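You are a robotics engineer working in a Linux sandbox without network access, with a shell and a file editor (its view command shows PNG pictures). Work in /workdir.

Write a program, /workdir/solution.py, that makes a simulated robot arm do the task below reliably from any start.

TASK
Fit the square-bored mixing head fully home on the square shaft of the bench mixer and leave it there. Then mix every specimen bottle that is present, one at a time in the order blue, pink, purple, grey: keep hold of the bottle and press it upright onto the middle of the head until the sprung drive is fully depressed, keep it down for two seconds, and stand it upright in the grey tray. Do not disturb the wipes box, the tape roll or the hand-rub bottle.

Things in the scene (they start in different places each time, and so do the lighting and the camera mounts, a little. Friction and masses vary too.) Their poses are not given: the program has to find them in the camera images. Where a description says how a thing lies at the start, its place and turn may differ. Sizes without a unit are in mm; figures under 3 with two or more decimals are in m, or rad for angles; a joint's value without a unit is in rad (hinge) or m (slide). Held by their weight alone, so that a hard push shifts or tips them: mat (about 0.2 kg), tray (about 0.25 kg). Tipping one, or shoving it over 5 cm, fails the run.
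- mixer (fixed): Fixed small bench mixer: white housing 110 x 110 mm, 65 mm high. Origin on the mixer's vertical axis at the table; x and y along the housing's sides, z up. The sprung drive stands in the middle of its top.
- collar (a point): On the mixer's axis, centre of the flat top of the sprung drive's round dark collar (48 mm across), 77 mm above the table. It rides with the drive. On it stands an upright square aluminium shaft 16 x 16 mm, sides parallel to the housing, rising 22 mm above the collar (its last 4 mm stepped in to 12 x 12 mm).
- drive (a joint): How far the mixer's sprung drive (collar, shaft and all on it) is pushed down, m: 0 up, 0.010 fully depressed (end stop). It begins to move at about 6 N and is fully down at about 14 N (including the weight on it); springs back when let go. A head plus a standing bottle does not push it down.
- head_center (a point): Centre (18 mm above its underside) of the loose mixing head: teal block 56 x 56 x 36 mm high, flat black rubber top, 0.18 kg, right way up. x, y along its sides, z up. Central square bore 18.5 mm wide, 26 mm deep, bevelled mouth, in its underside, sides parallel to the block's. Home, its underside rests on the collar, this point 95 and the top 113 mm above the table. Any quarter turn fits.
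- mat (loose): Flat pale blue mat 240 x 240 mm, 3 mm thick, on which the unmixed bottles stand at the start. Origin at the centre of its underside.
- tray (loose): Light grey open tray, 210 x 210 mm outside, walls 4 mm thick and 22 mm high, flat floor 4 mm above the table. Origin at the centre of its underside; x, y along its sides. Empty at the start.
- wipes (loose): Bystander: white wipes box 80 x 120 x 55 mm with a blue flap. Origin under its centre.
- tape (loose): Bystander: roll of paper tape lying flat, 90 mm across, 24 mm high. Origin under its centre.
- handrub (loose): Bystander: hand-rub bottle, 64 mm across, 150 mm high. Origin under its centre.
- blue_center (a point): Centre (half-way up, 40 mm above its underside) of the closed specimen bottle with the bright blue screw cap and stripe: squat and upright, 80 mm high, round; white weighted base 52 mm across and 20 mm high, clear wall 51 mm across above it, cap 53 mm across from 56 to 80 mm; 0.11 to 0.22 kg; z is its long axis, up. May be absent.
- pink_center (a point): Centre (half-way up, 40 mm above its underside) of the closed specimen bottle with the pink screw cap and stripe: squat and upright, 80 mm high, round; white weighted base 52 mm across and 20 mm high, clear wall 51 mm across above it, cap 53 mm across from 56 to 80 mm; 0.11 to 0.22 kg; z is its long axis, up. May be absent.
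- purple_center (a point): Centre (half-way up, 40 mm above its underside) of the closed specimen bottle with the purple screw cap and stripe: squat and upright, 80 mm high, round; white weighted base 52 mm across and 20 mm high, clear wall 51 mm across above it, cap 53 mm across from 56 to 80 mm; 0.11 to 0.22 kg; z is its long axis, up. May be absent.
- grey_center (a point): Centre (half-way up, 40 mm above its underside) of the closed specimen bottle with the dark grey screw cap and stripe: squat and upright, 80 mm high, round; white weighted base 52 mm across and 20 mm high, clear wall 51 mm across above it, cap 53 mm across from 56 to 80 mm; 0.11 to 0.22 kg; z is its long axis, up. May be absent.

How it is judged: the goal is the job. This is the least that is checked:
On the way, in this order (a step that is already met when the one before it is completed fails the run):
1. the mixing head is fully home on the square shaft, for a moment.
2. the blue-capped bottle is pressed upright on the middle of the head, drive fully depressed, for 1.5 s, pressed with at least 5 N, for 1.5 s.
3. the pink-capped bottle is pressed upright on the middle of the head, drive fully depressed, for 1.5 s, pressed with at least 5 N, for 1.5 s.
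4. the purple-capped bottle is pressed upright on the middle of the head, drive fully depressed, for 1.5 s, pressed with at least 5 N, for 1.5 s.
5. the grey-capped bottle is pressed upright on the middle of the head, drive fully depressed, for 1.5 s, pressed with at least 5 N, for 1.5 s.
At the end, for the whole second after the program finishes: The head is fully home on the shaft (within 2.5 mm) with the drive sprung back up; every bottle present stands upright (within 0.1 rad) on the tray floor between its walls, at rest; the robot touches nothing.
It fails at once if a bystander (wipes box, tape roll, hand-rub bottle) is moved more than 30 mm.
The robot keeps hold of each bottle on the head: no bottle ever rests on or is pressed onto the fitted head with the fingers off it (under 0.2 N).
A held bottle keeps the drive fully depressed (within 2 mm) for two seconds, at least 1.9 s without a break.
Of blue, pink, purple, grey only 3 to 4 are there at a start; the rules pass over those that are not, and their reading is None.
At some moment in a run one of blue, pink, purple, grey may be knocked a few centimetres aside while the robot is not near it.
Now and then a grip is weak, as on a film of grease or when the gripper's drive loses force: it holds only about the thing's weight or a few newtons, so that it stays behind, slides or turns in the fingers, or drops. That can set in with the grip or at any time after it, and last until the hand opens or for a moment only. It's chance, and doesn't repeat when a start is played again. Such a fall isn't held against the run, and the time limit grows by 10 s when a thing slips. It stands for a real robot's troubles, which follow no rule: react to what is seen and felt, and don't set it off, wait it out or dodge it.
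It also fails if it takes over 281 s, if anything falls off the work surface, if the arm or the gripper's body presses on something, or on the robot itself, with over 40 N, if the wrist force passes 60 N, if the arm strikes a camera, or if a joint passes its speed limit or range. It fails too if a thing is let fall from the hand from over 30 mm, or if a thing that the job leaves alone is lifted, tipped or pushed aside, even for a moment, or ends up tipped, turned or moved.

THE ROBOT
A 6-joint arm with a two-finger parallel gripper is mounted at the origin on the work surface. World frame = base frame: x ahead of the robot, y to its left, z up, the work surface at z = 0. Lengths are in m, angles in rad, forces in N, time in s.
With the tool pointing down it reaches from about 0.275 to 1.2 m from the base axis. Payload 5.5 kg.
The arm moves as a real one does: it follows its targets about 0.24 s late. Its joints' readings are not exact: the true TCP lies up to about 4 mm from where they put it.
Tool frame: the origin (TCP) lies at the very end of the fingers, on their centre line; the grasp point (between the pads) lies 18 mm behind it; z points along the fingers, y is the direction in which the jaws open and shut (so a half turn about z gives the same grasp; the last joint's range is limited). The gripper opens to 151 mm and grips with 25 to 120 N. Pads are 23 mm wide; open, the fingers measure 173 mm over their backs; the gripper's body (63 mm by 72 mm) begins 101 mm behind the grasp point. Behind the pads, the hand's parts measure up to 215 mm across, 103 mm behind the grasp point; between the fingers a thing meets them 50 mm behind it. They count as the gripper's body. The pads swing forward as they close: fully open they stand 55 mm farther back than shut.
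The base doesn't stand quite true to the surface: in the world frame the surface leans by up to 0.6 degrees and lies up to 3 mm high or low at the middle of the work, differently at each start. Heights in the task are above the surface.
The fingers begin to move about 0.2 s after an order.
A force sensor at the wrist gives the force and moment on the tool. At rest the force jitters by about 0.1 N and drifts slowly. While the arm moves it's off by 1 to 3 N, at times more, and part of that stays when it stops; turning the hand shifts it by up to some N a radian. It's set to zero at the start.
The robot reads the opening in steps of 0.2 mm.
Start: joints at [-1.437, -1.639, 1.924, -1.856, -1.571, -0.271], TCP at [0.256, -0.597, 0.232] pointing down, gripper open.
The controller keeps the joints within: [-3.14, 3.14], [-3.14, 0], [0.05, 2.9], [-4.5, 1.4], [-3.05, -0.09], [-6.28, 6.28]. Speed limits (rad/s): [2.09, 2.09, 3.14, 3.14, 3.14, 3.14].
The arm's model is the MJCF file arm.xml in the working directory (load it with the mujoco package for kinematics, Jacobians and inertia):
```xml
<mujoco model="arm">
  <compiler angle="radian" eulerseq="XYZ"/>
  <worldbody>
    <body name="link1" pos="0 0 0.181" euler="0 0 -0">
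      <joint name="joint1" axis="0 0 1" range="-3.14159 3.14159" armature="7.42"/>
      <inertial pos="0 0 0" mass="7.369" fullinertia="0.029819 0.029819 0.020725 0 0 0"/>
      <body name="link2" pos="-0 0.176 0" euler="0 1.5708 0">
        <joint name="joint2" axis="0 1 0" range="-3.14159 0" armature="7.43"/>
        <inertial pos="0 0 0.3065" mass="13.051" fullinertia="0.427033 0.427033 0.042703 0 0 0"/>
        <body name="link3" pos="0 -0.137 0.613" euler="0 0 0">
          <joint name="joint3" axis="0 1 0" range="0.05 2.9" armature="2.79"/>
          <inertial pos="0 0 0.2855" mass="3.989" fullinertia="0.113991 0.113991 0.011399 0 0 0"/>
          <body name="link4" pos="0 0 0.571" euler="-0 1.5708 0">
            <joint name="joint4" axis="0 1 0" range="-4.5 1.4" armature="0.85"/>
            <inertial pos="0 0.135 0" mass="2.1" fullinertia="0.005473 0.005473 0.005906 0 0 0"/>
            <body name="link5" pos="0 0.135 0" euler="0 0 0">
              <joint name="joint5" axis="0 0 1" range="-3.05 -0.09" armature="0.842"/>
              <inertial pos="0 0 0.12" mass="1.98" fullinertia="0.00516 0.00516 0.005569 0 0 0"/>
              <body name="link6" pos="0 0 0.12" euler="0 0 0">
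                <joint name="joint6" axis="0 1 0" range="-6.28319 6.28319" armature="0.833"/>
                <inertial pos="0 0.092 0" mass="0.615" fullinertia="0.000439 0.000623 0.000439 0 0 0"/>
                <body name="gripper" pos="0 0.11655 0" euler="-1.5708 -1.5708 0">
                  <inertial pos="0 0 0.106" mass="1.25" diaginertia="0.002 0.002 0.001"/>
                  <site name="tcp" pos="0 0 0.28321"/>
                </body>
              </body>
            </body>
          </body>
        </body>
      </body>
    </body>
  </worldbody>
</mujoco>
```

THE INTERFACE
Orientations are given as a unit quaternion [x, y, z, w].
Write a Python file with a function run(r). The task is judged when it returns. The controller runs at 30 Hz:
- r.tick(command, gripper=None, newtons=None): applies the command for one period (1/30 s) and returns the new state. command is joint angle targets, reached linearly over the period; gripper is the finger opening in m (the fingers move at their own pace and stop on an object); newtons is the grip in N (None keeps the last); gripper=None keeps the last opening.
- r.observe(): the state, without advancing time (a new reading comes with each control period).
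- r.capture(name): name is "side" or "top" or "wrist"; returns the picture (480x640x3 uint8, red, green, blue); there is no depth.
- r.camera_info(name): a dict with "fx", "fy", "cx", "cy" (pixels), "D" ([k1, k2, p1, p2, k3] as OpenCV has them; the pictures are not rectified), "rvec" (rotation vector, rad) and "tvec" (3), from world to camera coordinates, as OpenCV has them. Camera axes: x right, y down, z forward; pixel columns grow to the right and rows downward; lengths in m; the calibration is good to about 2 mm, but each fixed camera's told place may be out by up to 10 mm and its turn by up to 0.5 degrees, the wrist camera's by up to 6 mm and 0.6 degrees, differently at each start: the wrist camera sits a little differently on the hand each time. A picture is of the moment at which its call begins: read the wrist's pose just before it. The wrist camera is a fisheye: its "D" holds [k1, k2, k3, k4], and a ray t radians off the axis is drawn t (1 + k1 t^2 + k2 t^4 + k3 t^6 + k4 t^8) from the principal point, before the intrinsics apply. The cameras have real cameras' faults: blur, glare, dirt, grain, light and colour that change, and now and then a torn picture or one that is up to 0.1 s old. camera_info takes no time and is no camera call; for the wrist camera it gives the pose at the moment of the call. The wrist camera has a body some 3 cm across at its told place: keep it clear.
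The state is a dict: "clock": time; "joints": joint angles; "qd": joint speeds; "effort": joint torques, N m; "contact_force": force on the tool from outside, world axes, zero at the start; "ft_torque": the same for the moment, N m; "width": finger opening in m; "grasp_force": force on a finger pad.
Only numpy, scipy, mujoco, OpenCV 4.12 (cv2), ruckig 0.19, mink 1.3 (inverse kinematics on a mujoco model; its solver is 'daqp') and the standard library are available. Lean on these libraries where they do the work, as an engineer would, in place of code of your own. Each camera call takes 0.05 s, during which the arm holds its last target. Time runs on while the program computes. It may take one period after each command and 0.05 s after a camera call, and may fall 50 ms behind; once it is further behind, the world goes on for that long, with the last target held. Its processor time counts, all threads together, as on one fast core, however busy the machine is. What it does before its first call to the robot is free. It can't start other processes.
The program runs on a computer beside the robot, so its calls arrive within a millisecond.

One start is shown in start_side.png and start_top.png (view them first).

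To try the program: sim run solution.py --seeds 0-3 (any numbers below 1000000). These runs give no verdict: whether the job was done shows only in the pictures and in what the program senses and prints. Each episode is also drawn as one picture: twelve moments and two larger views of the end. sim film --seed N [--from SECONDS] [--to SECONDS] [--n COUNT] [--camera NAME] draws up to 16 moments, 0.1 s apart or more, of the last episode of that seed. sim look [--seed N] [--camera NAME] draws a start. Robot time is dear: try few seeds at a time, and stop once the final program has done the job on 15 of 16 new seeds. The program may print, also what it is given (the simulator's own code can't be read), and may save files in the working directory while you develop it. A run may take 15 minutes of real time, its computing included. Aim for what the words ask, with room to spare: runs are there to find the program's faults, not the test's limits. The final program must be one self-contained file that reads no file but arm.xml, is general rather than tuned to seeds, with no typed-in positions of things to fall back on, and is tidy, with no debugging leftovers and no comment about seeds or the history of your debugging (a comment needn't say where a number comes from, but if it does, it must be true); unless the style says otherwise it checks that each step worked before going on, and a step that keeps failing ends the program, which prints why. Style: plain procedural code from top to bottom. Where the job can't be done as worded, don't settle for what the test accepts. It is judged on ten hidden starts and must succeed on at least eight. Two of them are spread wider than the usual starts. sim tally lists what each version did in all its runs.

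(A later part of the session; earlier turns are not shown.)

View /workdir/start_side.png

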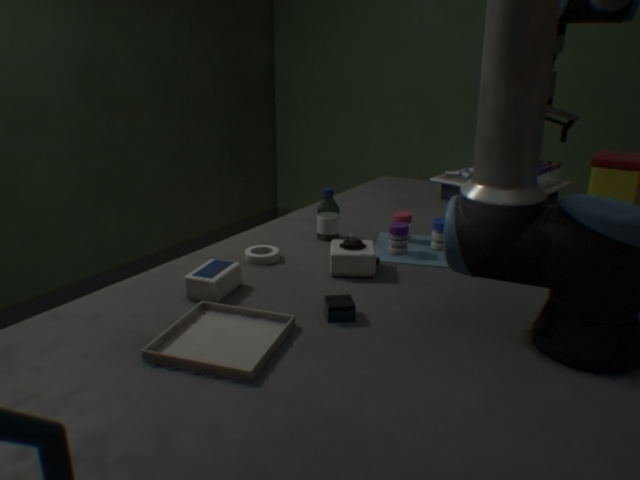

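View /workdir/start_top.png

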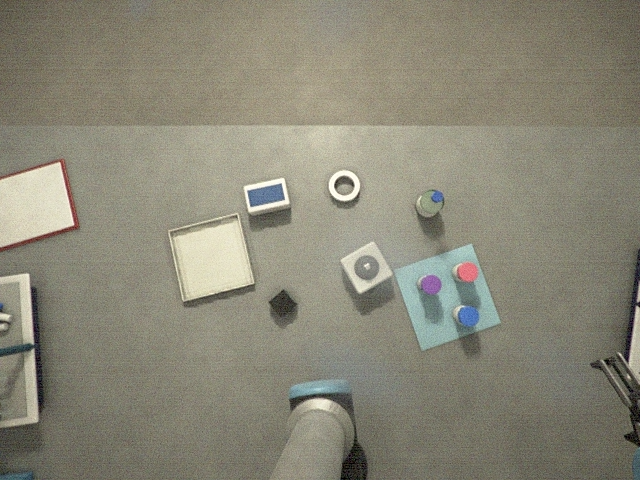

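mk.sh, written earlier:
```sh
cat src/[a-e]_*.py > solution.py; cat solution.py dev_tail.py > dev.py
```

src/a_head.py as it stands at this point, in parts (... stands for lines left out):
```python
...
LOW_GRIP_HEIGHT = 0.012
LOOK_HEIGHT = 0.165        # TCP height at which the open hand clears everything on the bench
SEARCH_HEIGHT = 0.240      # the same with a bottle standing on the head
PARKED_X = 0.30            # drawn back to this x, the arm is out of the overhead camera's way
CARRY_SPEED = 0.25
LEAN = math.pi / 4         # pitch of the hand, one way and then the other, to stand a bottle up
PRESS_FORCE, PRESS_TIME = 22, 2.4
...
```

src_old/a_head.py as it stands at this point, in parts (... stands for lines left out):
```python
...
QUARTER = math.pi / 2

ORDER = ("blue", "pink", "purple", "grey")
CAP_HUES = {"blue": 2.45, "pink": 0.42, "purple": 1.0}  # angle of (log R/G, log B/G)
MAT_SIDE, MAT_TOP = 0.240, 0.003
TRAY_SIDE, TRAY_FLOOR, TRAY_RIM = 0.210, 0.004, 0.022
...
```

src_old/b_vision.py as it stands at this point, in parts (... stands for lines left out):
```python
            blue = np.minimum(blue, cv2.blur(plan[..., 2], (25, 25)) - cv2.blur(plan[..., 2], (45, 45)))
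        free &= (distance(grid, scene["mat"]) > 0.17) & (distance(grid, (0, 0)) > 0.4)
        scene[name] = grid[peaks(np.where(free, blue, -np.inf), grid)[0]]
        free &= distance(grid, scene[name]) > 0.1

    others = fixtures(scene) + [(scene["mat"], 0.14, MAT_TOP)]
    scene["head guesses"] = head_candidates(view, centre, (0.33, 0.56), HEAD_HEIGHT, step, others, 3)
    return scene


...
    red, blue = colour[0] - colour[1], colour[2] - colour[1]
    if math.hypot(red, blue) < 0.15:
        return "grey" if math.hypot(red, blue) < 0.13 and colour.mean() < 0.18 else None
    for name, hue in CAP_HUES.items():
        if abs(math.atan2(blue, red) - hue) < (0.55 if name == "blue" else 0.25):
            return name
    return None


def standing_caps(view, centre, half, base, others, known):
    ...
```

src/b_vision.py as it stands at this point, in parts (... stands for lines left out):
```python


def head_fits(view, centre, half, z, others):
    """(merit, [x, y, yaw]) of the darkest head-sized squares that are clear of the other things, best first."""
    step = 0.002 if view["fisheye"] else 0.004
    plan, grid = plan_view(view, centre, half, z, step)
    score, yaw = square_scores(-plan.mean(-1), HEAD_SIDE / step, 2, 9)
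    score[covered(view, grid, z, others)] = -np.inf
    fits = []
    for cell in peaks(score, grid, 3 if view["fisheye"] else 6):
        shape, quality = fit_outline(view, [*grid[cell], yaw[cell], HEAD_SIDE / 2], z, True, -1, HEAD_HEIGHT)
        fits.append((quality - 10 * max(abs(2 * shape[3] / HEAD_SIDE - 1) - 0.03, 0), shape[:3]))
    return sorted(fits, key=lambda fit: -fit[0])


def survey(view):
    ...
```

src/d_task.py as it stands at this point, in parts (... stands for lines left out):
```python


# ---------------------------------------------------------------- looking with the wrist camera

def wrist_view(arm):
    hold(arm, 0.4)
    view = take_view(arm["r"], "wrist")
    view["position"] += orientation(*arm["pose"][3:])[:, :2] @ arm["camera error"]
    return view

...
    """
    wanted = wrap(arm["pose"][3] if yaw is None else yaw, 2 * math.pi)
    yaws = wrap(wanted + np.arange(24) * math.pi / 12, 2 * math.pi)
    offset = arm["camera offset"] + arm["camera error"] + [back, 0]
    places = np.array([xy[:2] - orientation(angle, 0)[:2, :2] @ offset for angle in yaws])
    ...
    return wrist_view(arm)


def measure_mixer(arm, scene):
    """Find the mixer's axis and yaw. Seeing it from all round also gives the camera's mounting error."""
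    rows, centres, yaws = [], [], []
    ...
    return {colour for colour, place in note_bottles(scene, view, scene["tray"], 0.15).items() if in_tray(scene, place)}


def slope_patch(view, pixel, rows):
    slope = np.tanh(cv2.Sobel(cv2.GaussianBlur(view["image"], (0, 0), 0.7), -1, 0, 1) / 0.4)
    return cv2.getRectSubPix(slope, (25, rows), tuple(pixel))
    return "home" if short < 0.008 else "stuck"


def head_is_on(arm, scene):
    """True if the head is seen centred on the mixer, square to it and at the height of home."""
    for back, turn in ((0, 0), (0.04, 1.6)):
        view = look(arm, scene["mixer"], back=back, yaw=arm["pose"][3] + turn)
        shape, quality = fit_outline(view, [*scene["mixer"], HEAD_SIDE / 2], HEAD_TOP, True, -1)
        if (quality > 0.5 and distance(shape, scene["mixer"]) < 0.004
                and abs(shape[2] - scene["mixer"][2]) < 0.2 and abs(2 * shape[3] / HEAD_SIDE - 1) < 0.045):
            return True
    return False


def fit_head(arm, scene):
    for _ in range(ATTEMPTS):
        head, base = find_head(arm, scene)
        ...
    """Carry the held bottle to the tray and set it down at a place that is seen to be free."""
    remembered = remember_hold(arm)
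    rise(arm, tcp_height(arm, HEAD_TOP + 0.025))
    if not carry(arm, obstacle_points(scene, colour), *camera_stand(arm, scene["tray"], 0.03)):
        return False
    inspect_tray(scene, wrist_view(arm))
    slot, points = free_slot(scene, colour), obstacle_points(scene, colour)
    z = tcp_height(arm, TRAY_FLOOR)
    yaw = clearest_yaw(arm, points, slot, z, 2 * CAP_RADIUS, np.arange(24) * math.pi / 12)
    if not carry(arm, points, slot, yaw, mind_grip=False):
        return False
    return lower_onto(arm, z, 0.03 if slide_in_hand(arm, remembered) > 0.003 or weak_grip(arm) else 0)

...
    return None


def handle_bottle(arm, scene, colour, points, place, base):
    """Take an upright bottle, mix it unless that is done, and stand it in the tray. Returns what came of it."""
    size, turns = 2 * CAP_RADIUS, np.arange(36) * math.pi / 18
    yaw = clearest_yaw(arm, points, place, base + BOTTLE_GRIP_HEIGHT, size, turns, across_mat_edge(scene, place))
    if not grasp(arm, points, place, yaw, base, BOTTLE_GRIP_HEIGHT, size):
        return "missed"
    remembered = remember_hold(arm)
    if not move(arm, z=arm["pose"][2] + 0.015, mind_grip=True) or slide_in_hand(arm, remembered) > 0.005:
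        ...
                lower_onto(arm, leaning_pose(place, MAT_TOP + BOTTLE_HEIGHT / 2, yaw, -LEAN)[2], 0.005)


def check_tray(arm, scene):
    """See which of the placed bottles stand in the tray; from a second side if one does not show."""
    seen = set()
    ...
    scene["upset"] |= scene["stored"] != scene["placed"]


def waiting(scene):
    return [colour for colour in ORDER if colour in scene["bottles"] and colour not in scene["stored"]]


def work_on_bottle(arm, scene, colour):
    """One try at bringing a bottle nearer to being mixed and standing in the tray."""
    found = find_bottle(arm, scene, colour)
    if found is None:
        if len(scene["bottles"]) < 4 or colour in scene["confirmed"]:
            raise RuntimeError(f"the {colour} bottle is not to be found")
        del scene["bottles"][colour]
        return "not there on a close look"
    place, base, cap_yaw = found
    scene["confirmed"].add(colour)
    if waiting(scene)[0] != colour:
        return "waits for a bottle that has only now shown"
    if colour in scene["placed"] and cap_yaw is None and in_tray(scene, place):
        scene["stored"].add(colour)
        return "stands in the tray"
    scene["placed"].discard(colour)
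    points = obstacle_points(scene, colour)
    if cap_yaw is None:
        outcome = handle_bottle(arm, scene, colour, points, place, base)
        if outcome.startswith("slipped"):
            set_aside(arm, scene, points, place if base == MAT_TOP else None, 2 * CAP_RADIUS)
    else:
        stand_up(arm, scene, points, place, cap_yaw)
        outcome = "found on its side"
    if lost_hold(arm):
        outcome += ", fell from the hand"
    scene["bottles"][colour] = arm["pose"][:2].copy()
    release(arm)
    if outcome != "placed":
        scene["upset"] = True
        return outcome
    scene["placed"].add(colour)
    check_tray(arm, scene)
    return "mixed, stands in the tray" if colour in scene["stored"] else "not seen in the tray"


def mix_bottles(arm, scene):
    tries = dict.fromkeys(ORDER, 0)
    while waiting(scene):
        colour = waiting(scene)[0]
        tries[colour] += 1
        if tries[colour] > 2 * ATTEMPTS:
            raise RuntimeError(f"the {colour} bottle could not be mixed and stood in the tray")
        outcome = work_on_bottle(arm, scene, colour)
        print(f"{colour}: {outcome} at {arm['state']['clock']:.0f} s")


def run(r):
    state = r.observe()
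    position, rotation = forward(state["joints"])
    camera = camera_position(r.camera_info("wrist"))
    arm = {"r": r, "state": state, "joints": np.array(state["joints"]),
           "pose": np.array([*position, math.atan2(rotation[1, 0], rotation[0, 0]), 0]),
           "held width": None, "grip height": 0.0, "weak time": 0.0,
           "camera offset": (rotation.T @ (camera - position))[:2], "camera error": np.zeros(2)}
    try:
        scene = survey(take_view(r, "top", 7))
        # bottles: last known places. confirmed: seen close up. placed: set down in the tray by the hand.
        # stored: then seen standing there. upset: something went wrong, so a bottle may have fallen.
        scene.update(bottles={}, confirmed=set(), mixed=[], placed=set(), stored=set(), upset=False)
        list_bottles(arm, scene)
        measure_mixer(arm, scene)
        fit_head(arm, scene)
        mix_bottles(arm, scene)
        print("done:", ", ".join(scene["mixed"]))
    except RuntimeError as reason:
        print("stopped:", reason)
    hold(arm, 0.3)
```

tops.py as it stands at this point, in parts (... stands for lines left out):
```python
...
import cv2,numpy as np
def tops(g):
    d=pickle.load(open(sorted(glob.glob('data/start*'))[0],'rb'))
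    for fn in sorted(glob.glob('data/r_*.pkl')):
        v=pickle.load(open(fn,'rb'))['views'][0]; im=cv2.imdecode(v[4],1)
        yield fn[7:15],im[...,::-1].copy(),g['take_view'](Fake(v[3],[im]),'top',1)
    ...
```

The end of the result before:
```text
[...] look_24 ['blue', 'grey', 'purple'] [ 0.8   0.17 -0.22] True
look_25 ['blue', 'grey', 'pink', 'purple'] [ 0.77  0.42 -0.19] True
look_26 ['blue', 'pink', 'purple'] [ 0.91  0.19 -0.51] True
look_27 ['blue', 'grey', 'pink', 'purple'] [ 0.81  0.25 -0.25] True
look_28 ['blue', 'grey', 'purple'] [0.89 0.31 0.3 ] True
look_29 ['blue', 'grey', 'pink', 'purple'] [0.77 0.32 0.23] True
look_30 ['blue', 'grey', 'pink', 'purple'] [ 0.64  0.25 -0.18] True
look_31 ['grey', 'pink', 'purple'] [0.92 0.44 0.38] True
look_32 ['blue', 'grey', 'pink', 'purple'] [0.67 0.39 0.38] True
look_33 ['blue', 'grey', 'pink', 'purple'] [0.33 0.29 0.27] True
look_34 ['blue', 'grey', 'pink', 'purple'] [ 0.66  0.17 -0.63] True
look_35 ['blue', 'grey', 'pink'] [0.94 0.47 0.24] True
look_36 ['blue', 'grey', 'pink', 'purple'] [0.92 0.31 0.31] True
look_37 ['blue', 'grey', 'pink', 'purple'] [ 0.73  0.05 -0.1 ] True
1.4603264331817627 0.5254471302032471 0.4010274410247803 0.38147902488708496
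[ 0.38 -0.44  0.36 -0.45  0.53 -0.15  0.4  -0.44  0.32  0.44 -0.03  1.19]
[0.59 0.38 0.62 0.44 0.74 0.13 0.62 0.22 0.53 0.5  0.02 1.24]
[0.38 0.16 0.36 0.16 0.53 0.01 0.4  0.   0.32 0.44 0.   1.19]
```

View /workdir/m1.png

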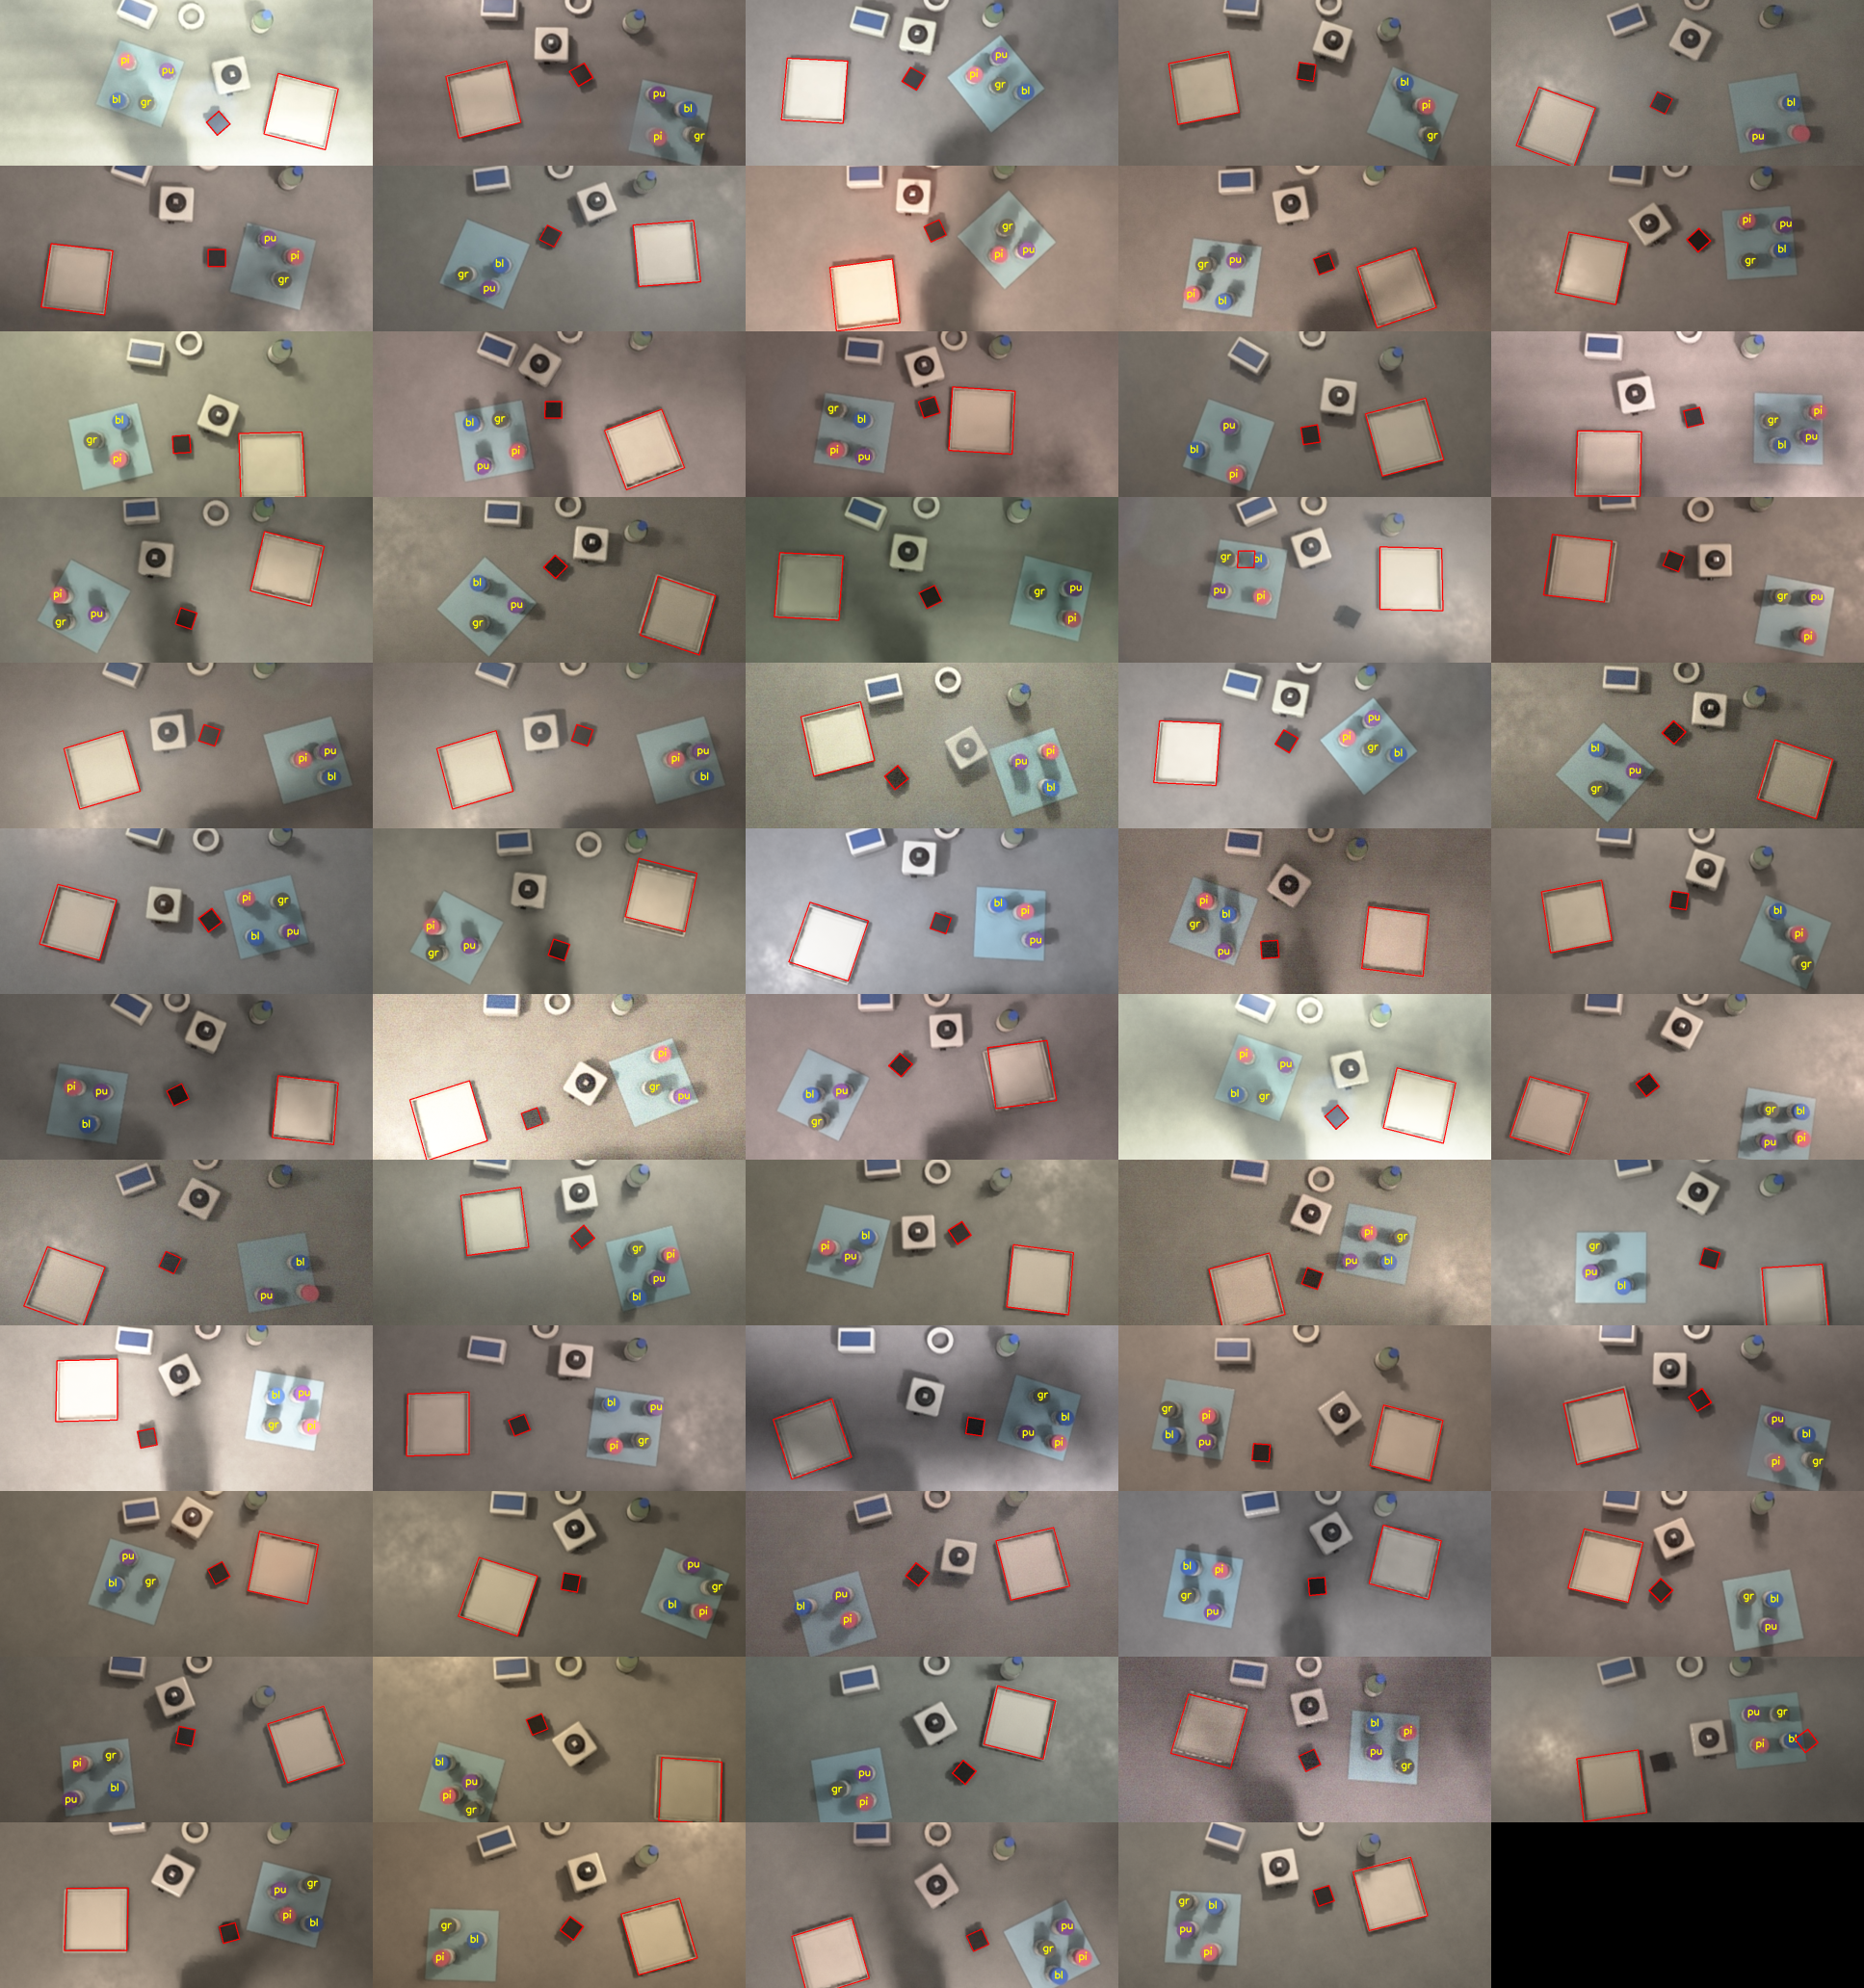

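```bash
cd /workdir && cat > ed.py <<'E'
def sub(fn,old,new):
    s=open(fn).read(); assert s.count(old)==1,(fn,old[:60],s.count(old)); open(fn,'w').write(s.replace(old,new))
def between(fn,a,b,new):
    s=open(fn).read(); i=s.index(a); j=s.index(b,i) if b else len(s); open(fn,'w').write(s[:i]+new+s[j:])
A,B,C,D='src/a_head.py','src/b_vision.py','src/c_motion.py','src/d_task.py'
E
python - <<'E'
from ed import *
sub(A,"PARKED_X = 0.30            # drawn back to this x, the arm is out of the overhead camera's way\n",
"PARKING = (0.29, 0.0)      # with the hand drawn back here, the arm is out of the overhead camera's way\n")
sub(A,'"pink": 0.42','"pink": 0.38')
sub(B,'''    for name, hue in CAP_HUES.items():
        if abs(math.atan2(blue, red) - hue) < (0.55 if name == "blue" else 0.25):
            return name, strength
    return None, strength
''','''    misfit, name = min((abs(math.atan2(blue, red) - hue), name) for name, hue in CAP_HUES.items())
    return name if misfit < 0.55 else None, strength
''')
sub(B,'''    """(merit, [x, y, yaw]) of the darkest head-sized squares that are clear of the other things, best first."""''',
'''    """(merit of the outline, [x, y, yaw]) of the darkest head-sized squares that are clear of the other things."""''')
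sub(B,"peaks(score, grid, 3 if view[\"fisheye\"] else 6):","peaks(score, grid, 3):")
sub(B,'''    return sorted(fits, key=lambda fit: -fit[0])
''','''    return fits
''')
sub(B,'''        fits.append((quality - 10 * max(abs(2 * shape[3] / HEAD_SIDE - 1) - 0.03, 0), shape[:3]))
''','''        merit = quality - 10 * max(abs(2 * shape[3] / HEAD_SIDE - 1) - 0.03, 0)
        fits.append((merit, shape[:3] if merit > 0.5 else np.append(grid[cell], yaw[cell])))
''')
sub(B,'''        free &= distance(grid, scene[name]) > 0.1
''','''        free &= distance(grid, scene[name]) > 0.1

    fits = head_fits(view, centre, (0.33, 0.56), HEAD_HEIGHT, fixtures(scene) + [(scene["mat"], 0.14, MAT_TOP)])
    scene["head guesses"] = [shape for _, shape in sorted(fits, key=lambda fit: fit[0] < 0.6)]
''')
sub(D,"# ---------------------------------------------------------------- looking with the wrist camera","# ---------------------------------------------------------------- looking")
between(D,'def measure_mixer','def slope_patch','''def overhead_view(arm):
    """Draw the hand back, out of the way, and take an overhead picture."""
    rise(arm, LOOK_HEIGHT)
    if not move(arm, PARKING, SEARCH_HEIGHT, speed=0.45 if arm["held width"] is None else CARRY_SPEED):
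        return None
    view = take_view(arm["r"], "top", 5)
    view["position"][:2] += arm["overhead error"]
    return view


def measure_mixer(arm, scene):
    """Find the mixer's axis. Seeing it from all round also gives the mounting errors of both cameras."""
    rows, centres = [], []
    first = -1 if arm["pose"][3] < 0 else 1
    for attempt in range(ATTEMPTS):
        for turn in first * (-1) ** attempt * (np.array([2.1, 0, -2.1]) + 0.3 * attempt):
            view = look(arm, scene["mixer"], back=0.015 * attempt, yaw=turn)
            plan, grid = plan_view(view, scene["mixer"][:2], 0.09, HOUSING_TOP, 0.002)
            score = np.where(distance(grid, scene["mixer"]) < 0.04, ring_scores(plan, 0.002), -np.inf)
            ring, quality = fit_outline(view, [*grid[peaks(score, grid)[0]], 0, RING_RADIUS], HOUSING_TOP, False, -1)
            if quality > 0.6 and abs(ring[3] - RING_RADIUS) < 0.003:
                rows.append(np.hstack([np.eye(2), -orientation(arm["pose"][3], 0)[:2, :2]]))
                centres.append(ring[:2])
        if len(rows) >= 3:
            solution = np.linalg.lstsq(np.vstack(rows), np.hstack(centres))[0]
            if np.abs(np.vstack(rows) @ solution - np.hstack(centres)).max() < 0.001:
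                arm["wrist error"], arm["overhead error"] = solution[2:], solution[:2] - scene["mixer"][:2]
                return
            rows, centres = [], []
    raise RuntimeError("the mixer could not be measured")


def see_head(scene, view, near):
    """[x, y, yaw] of the head and the height it rests at, if it shows the right way up close to near."""
    bases, others = ((COLLAR_TOP, SHAFT_TOP), []) if distance(near, scene["mixer"]) < 0.03 else ((0,), fixtures(scene))
    merit, head, base = max(((merit, head, base) for base in bases
                             for merit, head in head_fits(view, near[:2], 0.11, base + HEAD_HEIGHT, others)),
                            key=lambda fit: fit[0])
    return (head, base) if merit > 0.65 else None


def find_head(arm, scene):
    """Look at each likely place from straight above; in case of glare, then askew and from overhead."""
    for near in scene["head guesses"]:
        for back, turn in ((0, 0), (0.05, 0), (0.05, 2.5)):
            view = look(arm, near, back=back, yaw=arm["pose"][3] + turn)
            found = see_head(scene, view, near)
            if found and distance(found[0], view["position"]) > back + 0.025:
                view = look(arm, found[0], back=back)
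                found = see_head(scene, view, found[0])
            if found:
                note_wrist_view(scene, view, near, 0.15)
                return found
        found = see_head(scene, overhead_view(arm), near)
        if found:
            return found
    raise RuntimeError("the head is not to be seen the right way up")


def in_tray(scene, place):
    return np.abs(square_coordinates(scene["tray"], place)).max() < TRAY_SIDE / 2 - CAP_RADIUS + 0.003


def note_standing(scene, seen):
    scene["bottles"].update(seen)
    scene["stored"] |= {colour for colour in scene["placed"] & set(seen) if in_tray(scene, seen[colour])}


def note_overhead_view(scene, view):
    """Take stock of the tray and of all the bottles that stand upright."""
    scene["tray"] = fit_tray(view, scene["tray"])
    caps = standing_caps(view, (0.53, 0.0), (0.3, 0.62), MAT_TOP, fixtures(scene))
    scene["overhead"], scene["stored"] = {colour: place for colour, place in caps if colour}, set()
    note_standing(scene, scene["overhead"])
    scene["upset"] |= scene["stored"] != scene["placed"]


def note_wrist_view(scene, view, centre, half):
    """Note the standing bottles, and return them. Glare falsifies colours here, so a cap is known first by its place."""
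    def bottle_at(places, xy):
        return next((colour for colour, place in places.items() if distance(place, xy) < 0.015), None)

    by_colour, by_place = {}, {}
    for colour, place in standing_caps(view, centre[:2], half, MAT_TOP, fixtures(scene)):
        known = bottle_at(scene["overhead"] if colour else scene["bottles"], place)
        if known:
            by_place[known] = place
        elif colour:
            by_colour[colour] = place
    seen = {**by_colour, **by_place}
    note_standing(scene, seen)
    return seen


def list_bottles(arm, scene):
    """Unless all four bottles show from overhead, look over the mat with the wrist camera as well."""
    for attempt in range(ATTEMPTS):
        if len(scene["bottles"]) >= (3 if attempt else 4):
            return
        view = look(arm, scene["mat"], SEARCH_HEIGHT, 0.05, arm["pose"][3] + 1.6 * bool(attempt))
        note_wrist_view(scene, view, scene["mat"], 0.2)
    if len(scene["bottles"]) < 3:
        raise RuntimeError("fewer than three bottles are to be seen")


def spot_bottle(arm, scene, colour, near, turn, wide):
    """One look for a bottle: its place, the height it rests at, its yaw if it lies, and how far off the camera is."""
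    astray = scene["upset"] and colour not in scene["overhead"]
    by_mixer = astray and distance(near, scene["mixer"]) < 0.1
    view = look(arm, near, SEARCH_HEIGHT if wide or by_mixer else LOOK_HEIGHT, yaw=arm["pose"][3] + turn)
    on_head = [place for _, place in standing_caps(view, scene["mixer"][:2], 0.06, HEAD_TOP, [])
               if distance(place, scene["mixer"]) < 0.035] if by_mixer else []
    standing = note_wrist_view(scene, view, near, 0.26 if wide else 0.16)
    if colour in standing:
        place, base, yaw = standing[colour], MAT_TOP, None
    elif on_head:
        place, base, yaw = on_head[-1], HEAD_TOP, None
    else:
        others = fixtures(scene) + [(xy, CAP_RADIUS, BOTTLE_HEIGHT) for xy in standing.values()]
        lying = lying_bottle(view, colour, near[:2], 0.26 if wide else 0.1, others) if astray else None
        if lying is None:
            return None
        place, base, yaw = lying[:2], MAT_TOP, lying[2]
    return {"place": place, "base": base, "cap yaw": yaw, "range": distance(place, view["position"])}


def find_bottle(arm, scene, colour):
    """Search for a bottle, first where it last was, and measure it from straight above.
    If the wrist camera is blind to one that stands in the overhead picture, that picture has to do."""
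    last = scene["bottles"][colour]
    stations = [(last, 0), (last, 2.5)] + [(scene[name], 0) for name in ("mixer", "tray", "mat", "wipes", "handrub")]
    for index, (near, turn) in enumerate(stations):
        found = spot_bottle(arm, scene, colour, near, turn, index > 0)
        if found and found["range"] > 0.03:
            good_enough = found["cap yaw"] is None and found["range"] < 0.12
            found = spot_bottle(arm, scene, colour, found["place"], 0, False) or (found if good_enough else None)
        if found:
            return found
        if colour in scene["overhead"]:
            return {"place": last, "base": MAT_TOP, "cap yaw": None, "range": math.inf}
    return None


''')
s=open(D).read().replace('"camera error"','"wrist error"'); open(D,'w').write(s)
between(D,'def head_is_on','def fit_head','''def head_is_on(arm, scene):
    """True if the head is seen centred on the mixer, square to it and at the height of home."""
    for back, turn in ((0, 0), (0.05, 0), (0.05, 2.1), (0.05, 2.1)):
        view = look(arm, scene["mixer"], back=back, yaw=arm["pose"][3] + turn)
        shape, quality = fit_outline(view, [*scene["mixer"], HEAD_SIDE / 2], HEAD_TOP, True, -1)
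        if (quality > 0.5 and distance(shape, scene["mixer"]) < 0.004
                and abs(shape[2] - scene["mixer"][2]) < 0.2 and abs(2 * shape[3] / HEAD_SIDE - 1) < 0.045):
            return True
    return False


''')
sub(D,'''    if not carry(arm, obstacle_points(scene, colour), *camera_stand(arm, scene["tray"], 0.03)):
        return False
    inspect_tray(scene, wrist_view(arm))
''','''    if not carry(arm, obstacle_points(scene, colour), *camera_stand(arm, scene["tray"], 0.03)):
        return False
    if scene["stored"] - set(note_wrist_view(scene, wrist_view(arm), scene["tray"], 0.15)):
        view = overhead_view(arm)
        if view is None:
            return False
        note_overhead_view(scene, view)
''')
sub(D,'''def handle_bottle(arm, scene, colour, points, place, base):''','''def handle_bottle(arm, scene, colour, points, found):''')
sub(D,'''    size, turns = 2 * CAP_RADIUS, np.arange(36) * math.pi / 18
''','''    place, base, size, turns = found["place"], found["base"], 2 * CAP_RADIUS, np.arange(36) * math.pi / 18
''')
sub(D,"base, BOTTLE_GRIP_HEIGHT, size):\n        return \"missed\"","base, BOTTLE_GRIP_HEIGHT, size, by_feel=found[\"range\"] > 0.12):\n        return \"missed\"")
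between(D,'def check_tray','def waiting','')
between(D,'def work_on_bottle',None,'''def work_on_bottle(arm, scene, colour):
    """One try at bringing a bottle nearer to being mixed and standing in the tray."""
    found = find_bottle(arm, scene, colour)
    if found is None:
        if len(scene["bottles"]) < 4 or colour in scene["handled"]:
            raise RuntimeError(f"the {colour} bottle is not to be found")
        del scene["bottles"][colour]
        return "not there on a close look"
    if colour in scene["stored"]:
        return "stands in the tray"
    if waiting(scene)[0] != colour:
        return "waits for a bottle that has only now shown"
    scene["placed"].discard(colour)
    points = obstacle_points(scene, colour)
    if found["cap yaw"] is None:
        outcome = handle_bottle(arm, scene, colour, points, found)
        if outcome.startswith("slipped"):
            set_aside(arm, scene, points, found["place"] if found["base"] == MAT_TOP else None, 2 * CAP_RADIUS)
    else:
        stand_up(arm, scene, points, found["place"], found["cap yaw"])
        outcome = "found on its side"
    if lost_hold(arm):
        outcome += ", fell from the hand"
    if outcome != "missed":
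        scene["handled"].add(colour)
    if outcome == "placed":
        scene["placed"].add(colour)
    else:
        scene["upset"] = True
    scene["bottles"][colour] = arm["pose"][:2].copy()
    release(arm)
    note_overhead_view(scene, overhead_view(arm))
    return "mixed, stands in the tray" if colour in scene["stored"] else outcome


def mix_bottles(arm, scene):
    note_overhead_view(scene, overhead_view(arm))
    list_bottles(arm, scene)
    tries = dict.fromkeys(ORDER, 0)
    while waiting(scene):
        colour = waiting(scene)[0]
        tries[colour] += 1
        if tries[colour] > 2 * ATTEMPTS:
            raise RuntimeError(f"the {colour} bottle could not be mixed and stood in the tray")
        outcome = work_on_bottle(arm, scene, colour)
        print(f"{colour}: {outcome} at {arm['state']['clock']:.0f} s")


def run(r):
    state = r.observe()
    position, rotation = forward(state["joints"])
    camera = camera_position(r.camera_info("wrist"))
    arm = {"r": r, "state": state, "joints": np.array(state["joints"]),
           "pose": np.array([*position, math.atan2(rotation[1, 0], rotation[0, 0]), 0]),
           "held width": None, "grip height": 0.0, "weak time": 0.0,
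           "camera offset": (rotation.T @ (camera - position))[:2], "wrist error": np.zeros(2)}
    try:
        view = take_view(r, "top", 7)
        scene = survey(view)
        measure_mixer(arm, scene)
        for place in [scene[name] for name in ("mixer", "mat", "tray", "tape", "wipes", "handrub")] + scene["head guesses"]:
            place[:2] += arm["overhead error"]
        view["position"][:2] += arm["overhead error"]
        # bottles: last known places. overhead: those standing in the last overhead picture. placed: set down in
        # the tray. stored: then seen standing there. upset: something went wrong, so a bottle may have fallen.
        scene.update(bottles={}, handled=set(), mixed=[], placed=set(), upset=False)
        note_overhead_view(scene, view)
        fit_head(arm, scene)
        mix_bottles(arm, scene)
        print("done:", ", ".join(scene["mixed"]))
    except RuntimeError as reason:
        print("stopped:", reason)
    hold(arm, 0.3)
''')
E
sh mk.sh; awk 'length>120{print FILENAME":"FNR}' src/*.py
cat > t15.py <<'E'
from tops import *
G=load('abcd'); globals().update(G)
np.set_printoptions(suppress=True,precision=2)
def mk(v): return take_view(Fake(v[3],[cv2.imdecode(v[4],1)]),v[2],1)
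import collections; cnt=collections.Counter()
for fn in sorted(glob.glob('data/r_*.pkl')):
    V=pickle.load(open(fn,'rb'))['views']; top=mk(V[0]); sc=survey(top)
    caps=dict(standing_caps(top,(0.53,0),(0.3,0.62),MAT_TOP,fixtures(sc)))
    bad='r_272' in fn or 'r_273' in fn
    print(fn,sorted(map(str,caps)))
    for v in V[1:12]:
        if v[2]!='wrist' or v[1]>45: continue
        w=mk(v)
        if distance(w['position'],sc['mat'])<.3:
          for c,p in standing_caps(w,sc['mat'][:2],.2,MAT_TOP,fixtures(sc)):
            t=min(caps,key=lambda k:distance(caps[k],p)); t=t if distance(caps[t],p)<.035 else 'nowhere'
            cnt[t,c]+=1
            if c and c!=t: print('   ',round(v[1],1),t,'seen as',c)
        if bad and distance(w['position'],sc['mixer'])<.2:
            plan,grid=plan_view(w,sc['mixer'][:2],.09,HOUSING_TOP,.002); score=np.where(distance(grid,sc['mixer'])<.04,ring_scores(plan,.002),-np.inf)
            ring,q=fit_outline(w,[*grid[peaks(score,grid)[0]],0,RING_RADIUS],HOUSING_TOP,False,-1); print('   ring',distance(w['position'],sc['mixer']).round(3),q,ring*1e3)
        if bad:
          for g in sc['head guesses']:
            if distance(w['position'],g)<.15: print('   head',g,distance(w['position'],g).round(3),[(round(m,2),h) for m,h in head_fits(w,g[:2],.11,HEAD_HEIGHT,fixtures(sc))][:2])
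print(cnt)
E
python t15.py
```

```text
src/d_task.py:117
src/d_task.py:557
data/r_22932597.pkl ['blue', 'grey', 'pink', 'purple']
    41.1 nowhere seen as purple
data/r_23008879.pkl ['blue', 'pink', 'purple']
    3.4 nowhere seen as grey
    5.9 nowhere seen as grey
    34.6 nowhere seen as grey
    39.0 nowhere seen as grey
    40.0 nowhere seen as grey
data/r_23336064.pkl ['blue', 'grey', 'pink', 'purple']
data/r_24499059.pkl ['blue', 'grey', 'pink']
    34.6 nowhere seen as pink
data/r_24625763.pkl ['blue', 'purple']
    3.5 nowhere seen as pink
    6.0 nowhere seen as pink
    34.8 nowhere seen as pink
    39.2 nowhere seen as pink
    44.4 nowhere seen as pink
data/r_24960866.pkl ['grey', 'pink', 'purple']
    34.8 nowhere seen as pink
    36.3 nowhere seen as pink
data/r_24968578.pkl ['blue', 'grey', 'purple']
data/r_24992843.pkl ['grey', 'pink', 'purple']
    35.0 nowhere seen as purple
    39.7 nowhere seen as purple
    40.7 nowhere seen as purple
data/r_25103568.pkl ['blue', 'grey', 'pink', 'purple']
data/r_25600240.pkl ['blue', 'grey', 'pink', 'purple']
data/r_25647037.pkl ['blue', 'grey', 'pink']
    35.9 nowhere seen as pink
    40.4 nowhere seen as pink
    41.4 nowhere seen as pink
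data/r_25652356.pkl ['blue', 'grey', 'pink', 'purple']
data/r_25708297.pkl ['blue', 'grey', 'pink', 'purple']
    33.1 nowhere seen as blue
    34.6 nowhere seen as blue
data/r_25839001.pkl ['blue', 'pink', 'purple']
data/r_25975728.pkl ['blue', 'grey', 'pink', 'purple']
data/r_26137633.pkl ['grey', 'pink', 'purple']
data/r_26471936.pkl ['blue', 'grey', 'purple']
data/r_27258591.pkl ['grey', 'pink', 'purple']
   ring 0.159 0.78125 [617.33  75.3    0.    33.91]
   head [0.47 0.   0.46] 0.002 [(np.float64(1.0), array([0.47, 0.  , 0.47])), (np.float64(0.41), array([0.57, 0.11, 0.  ]))]
   ring 0.002 0.890625 [618.12  74.16   0.    33.4 ]
data/r_27258917.pkl ['blue', 'grey', 'pink', 'purple']
   ring 0.073 1.0 [656.13   4.02   0.    33.62]
   head [0.62 0.07 1.22] 0.0 [(np.float64(0.44), array([0.61, 0.18, 0.  ])), (np.float64(-1.66), array([0.62, 0.06, 1.22]))]
   head [0.67 0.09 1.05] 0.052 [(np.float64(-0.93), array([ 0.57, -0.02,  0.  ])), (np.float64(-1.66), array([0.62, 0.06, 1.22]))]
   ring 0.002 1.0 [655.87   3.94   0.    33.48]
   head [0.62 0.07 1.22] 0.073 [(np.float64(-0.5), array([0.51, 0.18, 0.  ])), (np.float64(0.34), array([0.61, 0.18, 0.  ]))]
   head [0.67 0.09 1.05] 0.085 [(np.float64(0.38), array([0.6 , 0.19, 0.  ])), (np.float64(-1.2), array([ 0.57, -0.02,  0.  ]))]
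data/r_27261396.pkl ['grey', 'pink', 'purple']
   head [ 0.45 -0.25  0.87] 0.115 [(np.float64(-0.36), array([ 0.45, -0.28,  0.17])), (np.float64(0.15), array([ 0.5 , -0.14,  0.7 ]))]
   head [ 0.45 -0.25  0.87] 0.141 [(np.float64(0.52), array([ 0.48, -0.31,  1.2 ])), (np.float64(-2.07), array([ 0.51, -0.14,  0.7 ]))]
   ring 0.139 0.78125 [ 589.81 -100.62   -0.     33.43]
   head [0.59 0.03 1.17] 0.003 [(np.float64(0.88), array([0.59, 0.04, 1.18])), (np.float64(-0.49), array([0.59, 0.14, 0.  ]))]
   ring 0.001 1.0 [ 590.13 -101.67    0.     33.56]
   head [0.59 0.03 1.17] 0.138 [(np.float64(0.61), array([0.59, 0.03, 1.18])), (np.float64(0.33), array([ 0.58, -0.02,  1.4 ]))]
data/r_27261609.pkl ['blue', 'pink', 'purple']
   ring 0.137 0.59375 [571.09  90.3   -0.    29.82]
   head [ 0.56 -0.05  1.22] 0.003 [(np.float64(0.97), array([ 0.56, -0.04,  1.23])), (np.float64(0.11), array([0.57, 0.02, 0.87]))]
   head [0.63 0.02 0.7 ] 0.108 [(np.float64(0.97), array([ 0.56, -0.04,  1.23])), (np.float64(-0.99), array([0.58, 0.02, 0.87]))]
   ring 0.001 1.0 [568.27  88.57  -0.    33.29]
   head [ 0.56 -0.05  1.22] 0.134 [(np.float64(1.0), array([ 0.56, -0.04,  1.23])), (np.float64(-0.69), array([0.57, 0.01, 1.22]))]
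   head [0.63 0.02 0.7 ] 0.085 [(np.float64(1.0), array([ 0.56, -0.04,  1.23])), (np.float64(-1.51), array([0.57, 0.01, 1.22]))]
data/r_27359338.pkl ['blue', 'pink', 'purple']
Counter({('grey', 'grey'): 53, ('purple', 'purple'): 51, ('blue', 'blue'): 39, ('pink', 'pink'): 38, ('nowhere', 'pink'): 11, ('purple', None): 10, ('blue', None): 8, ('pink', None): 6, ('nowhere', 'grey'): 5, ('nowhere', 'purple'): 4, ('nowhere', 'blue'): 2})
```

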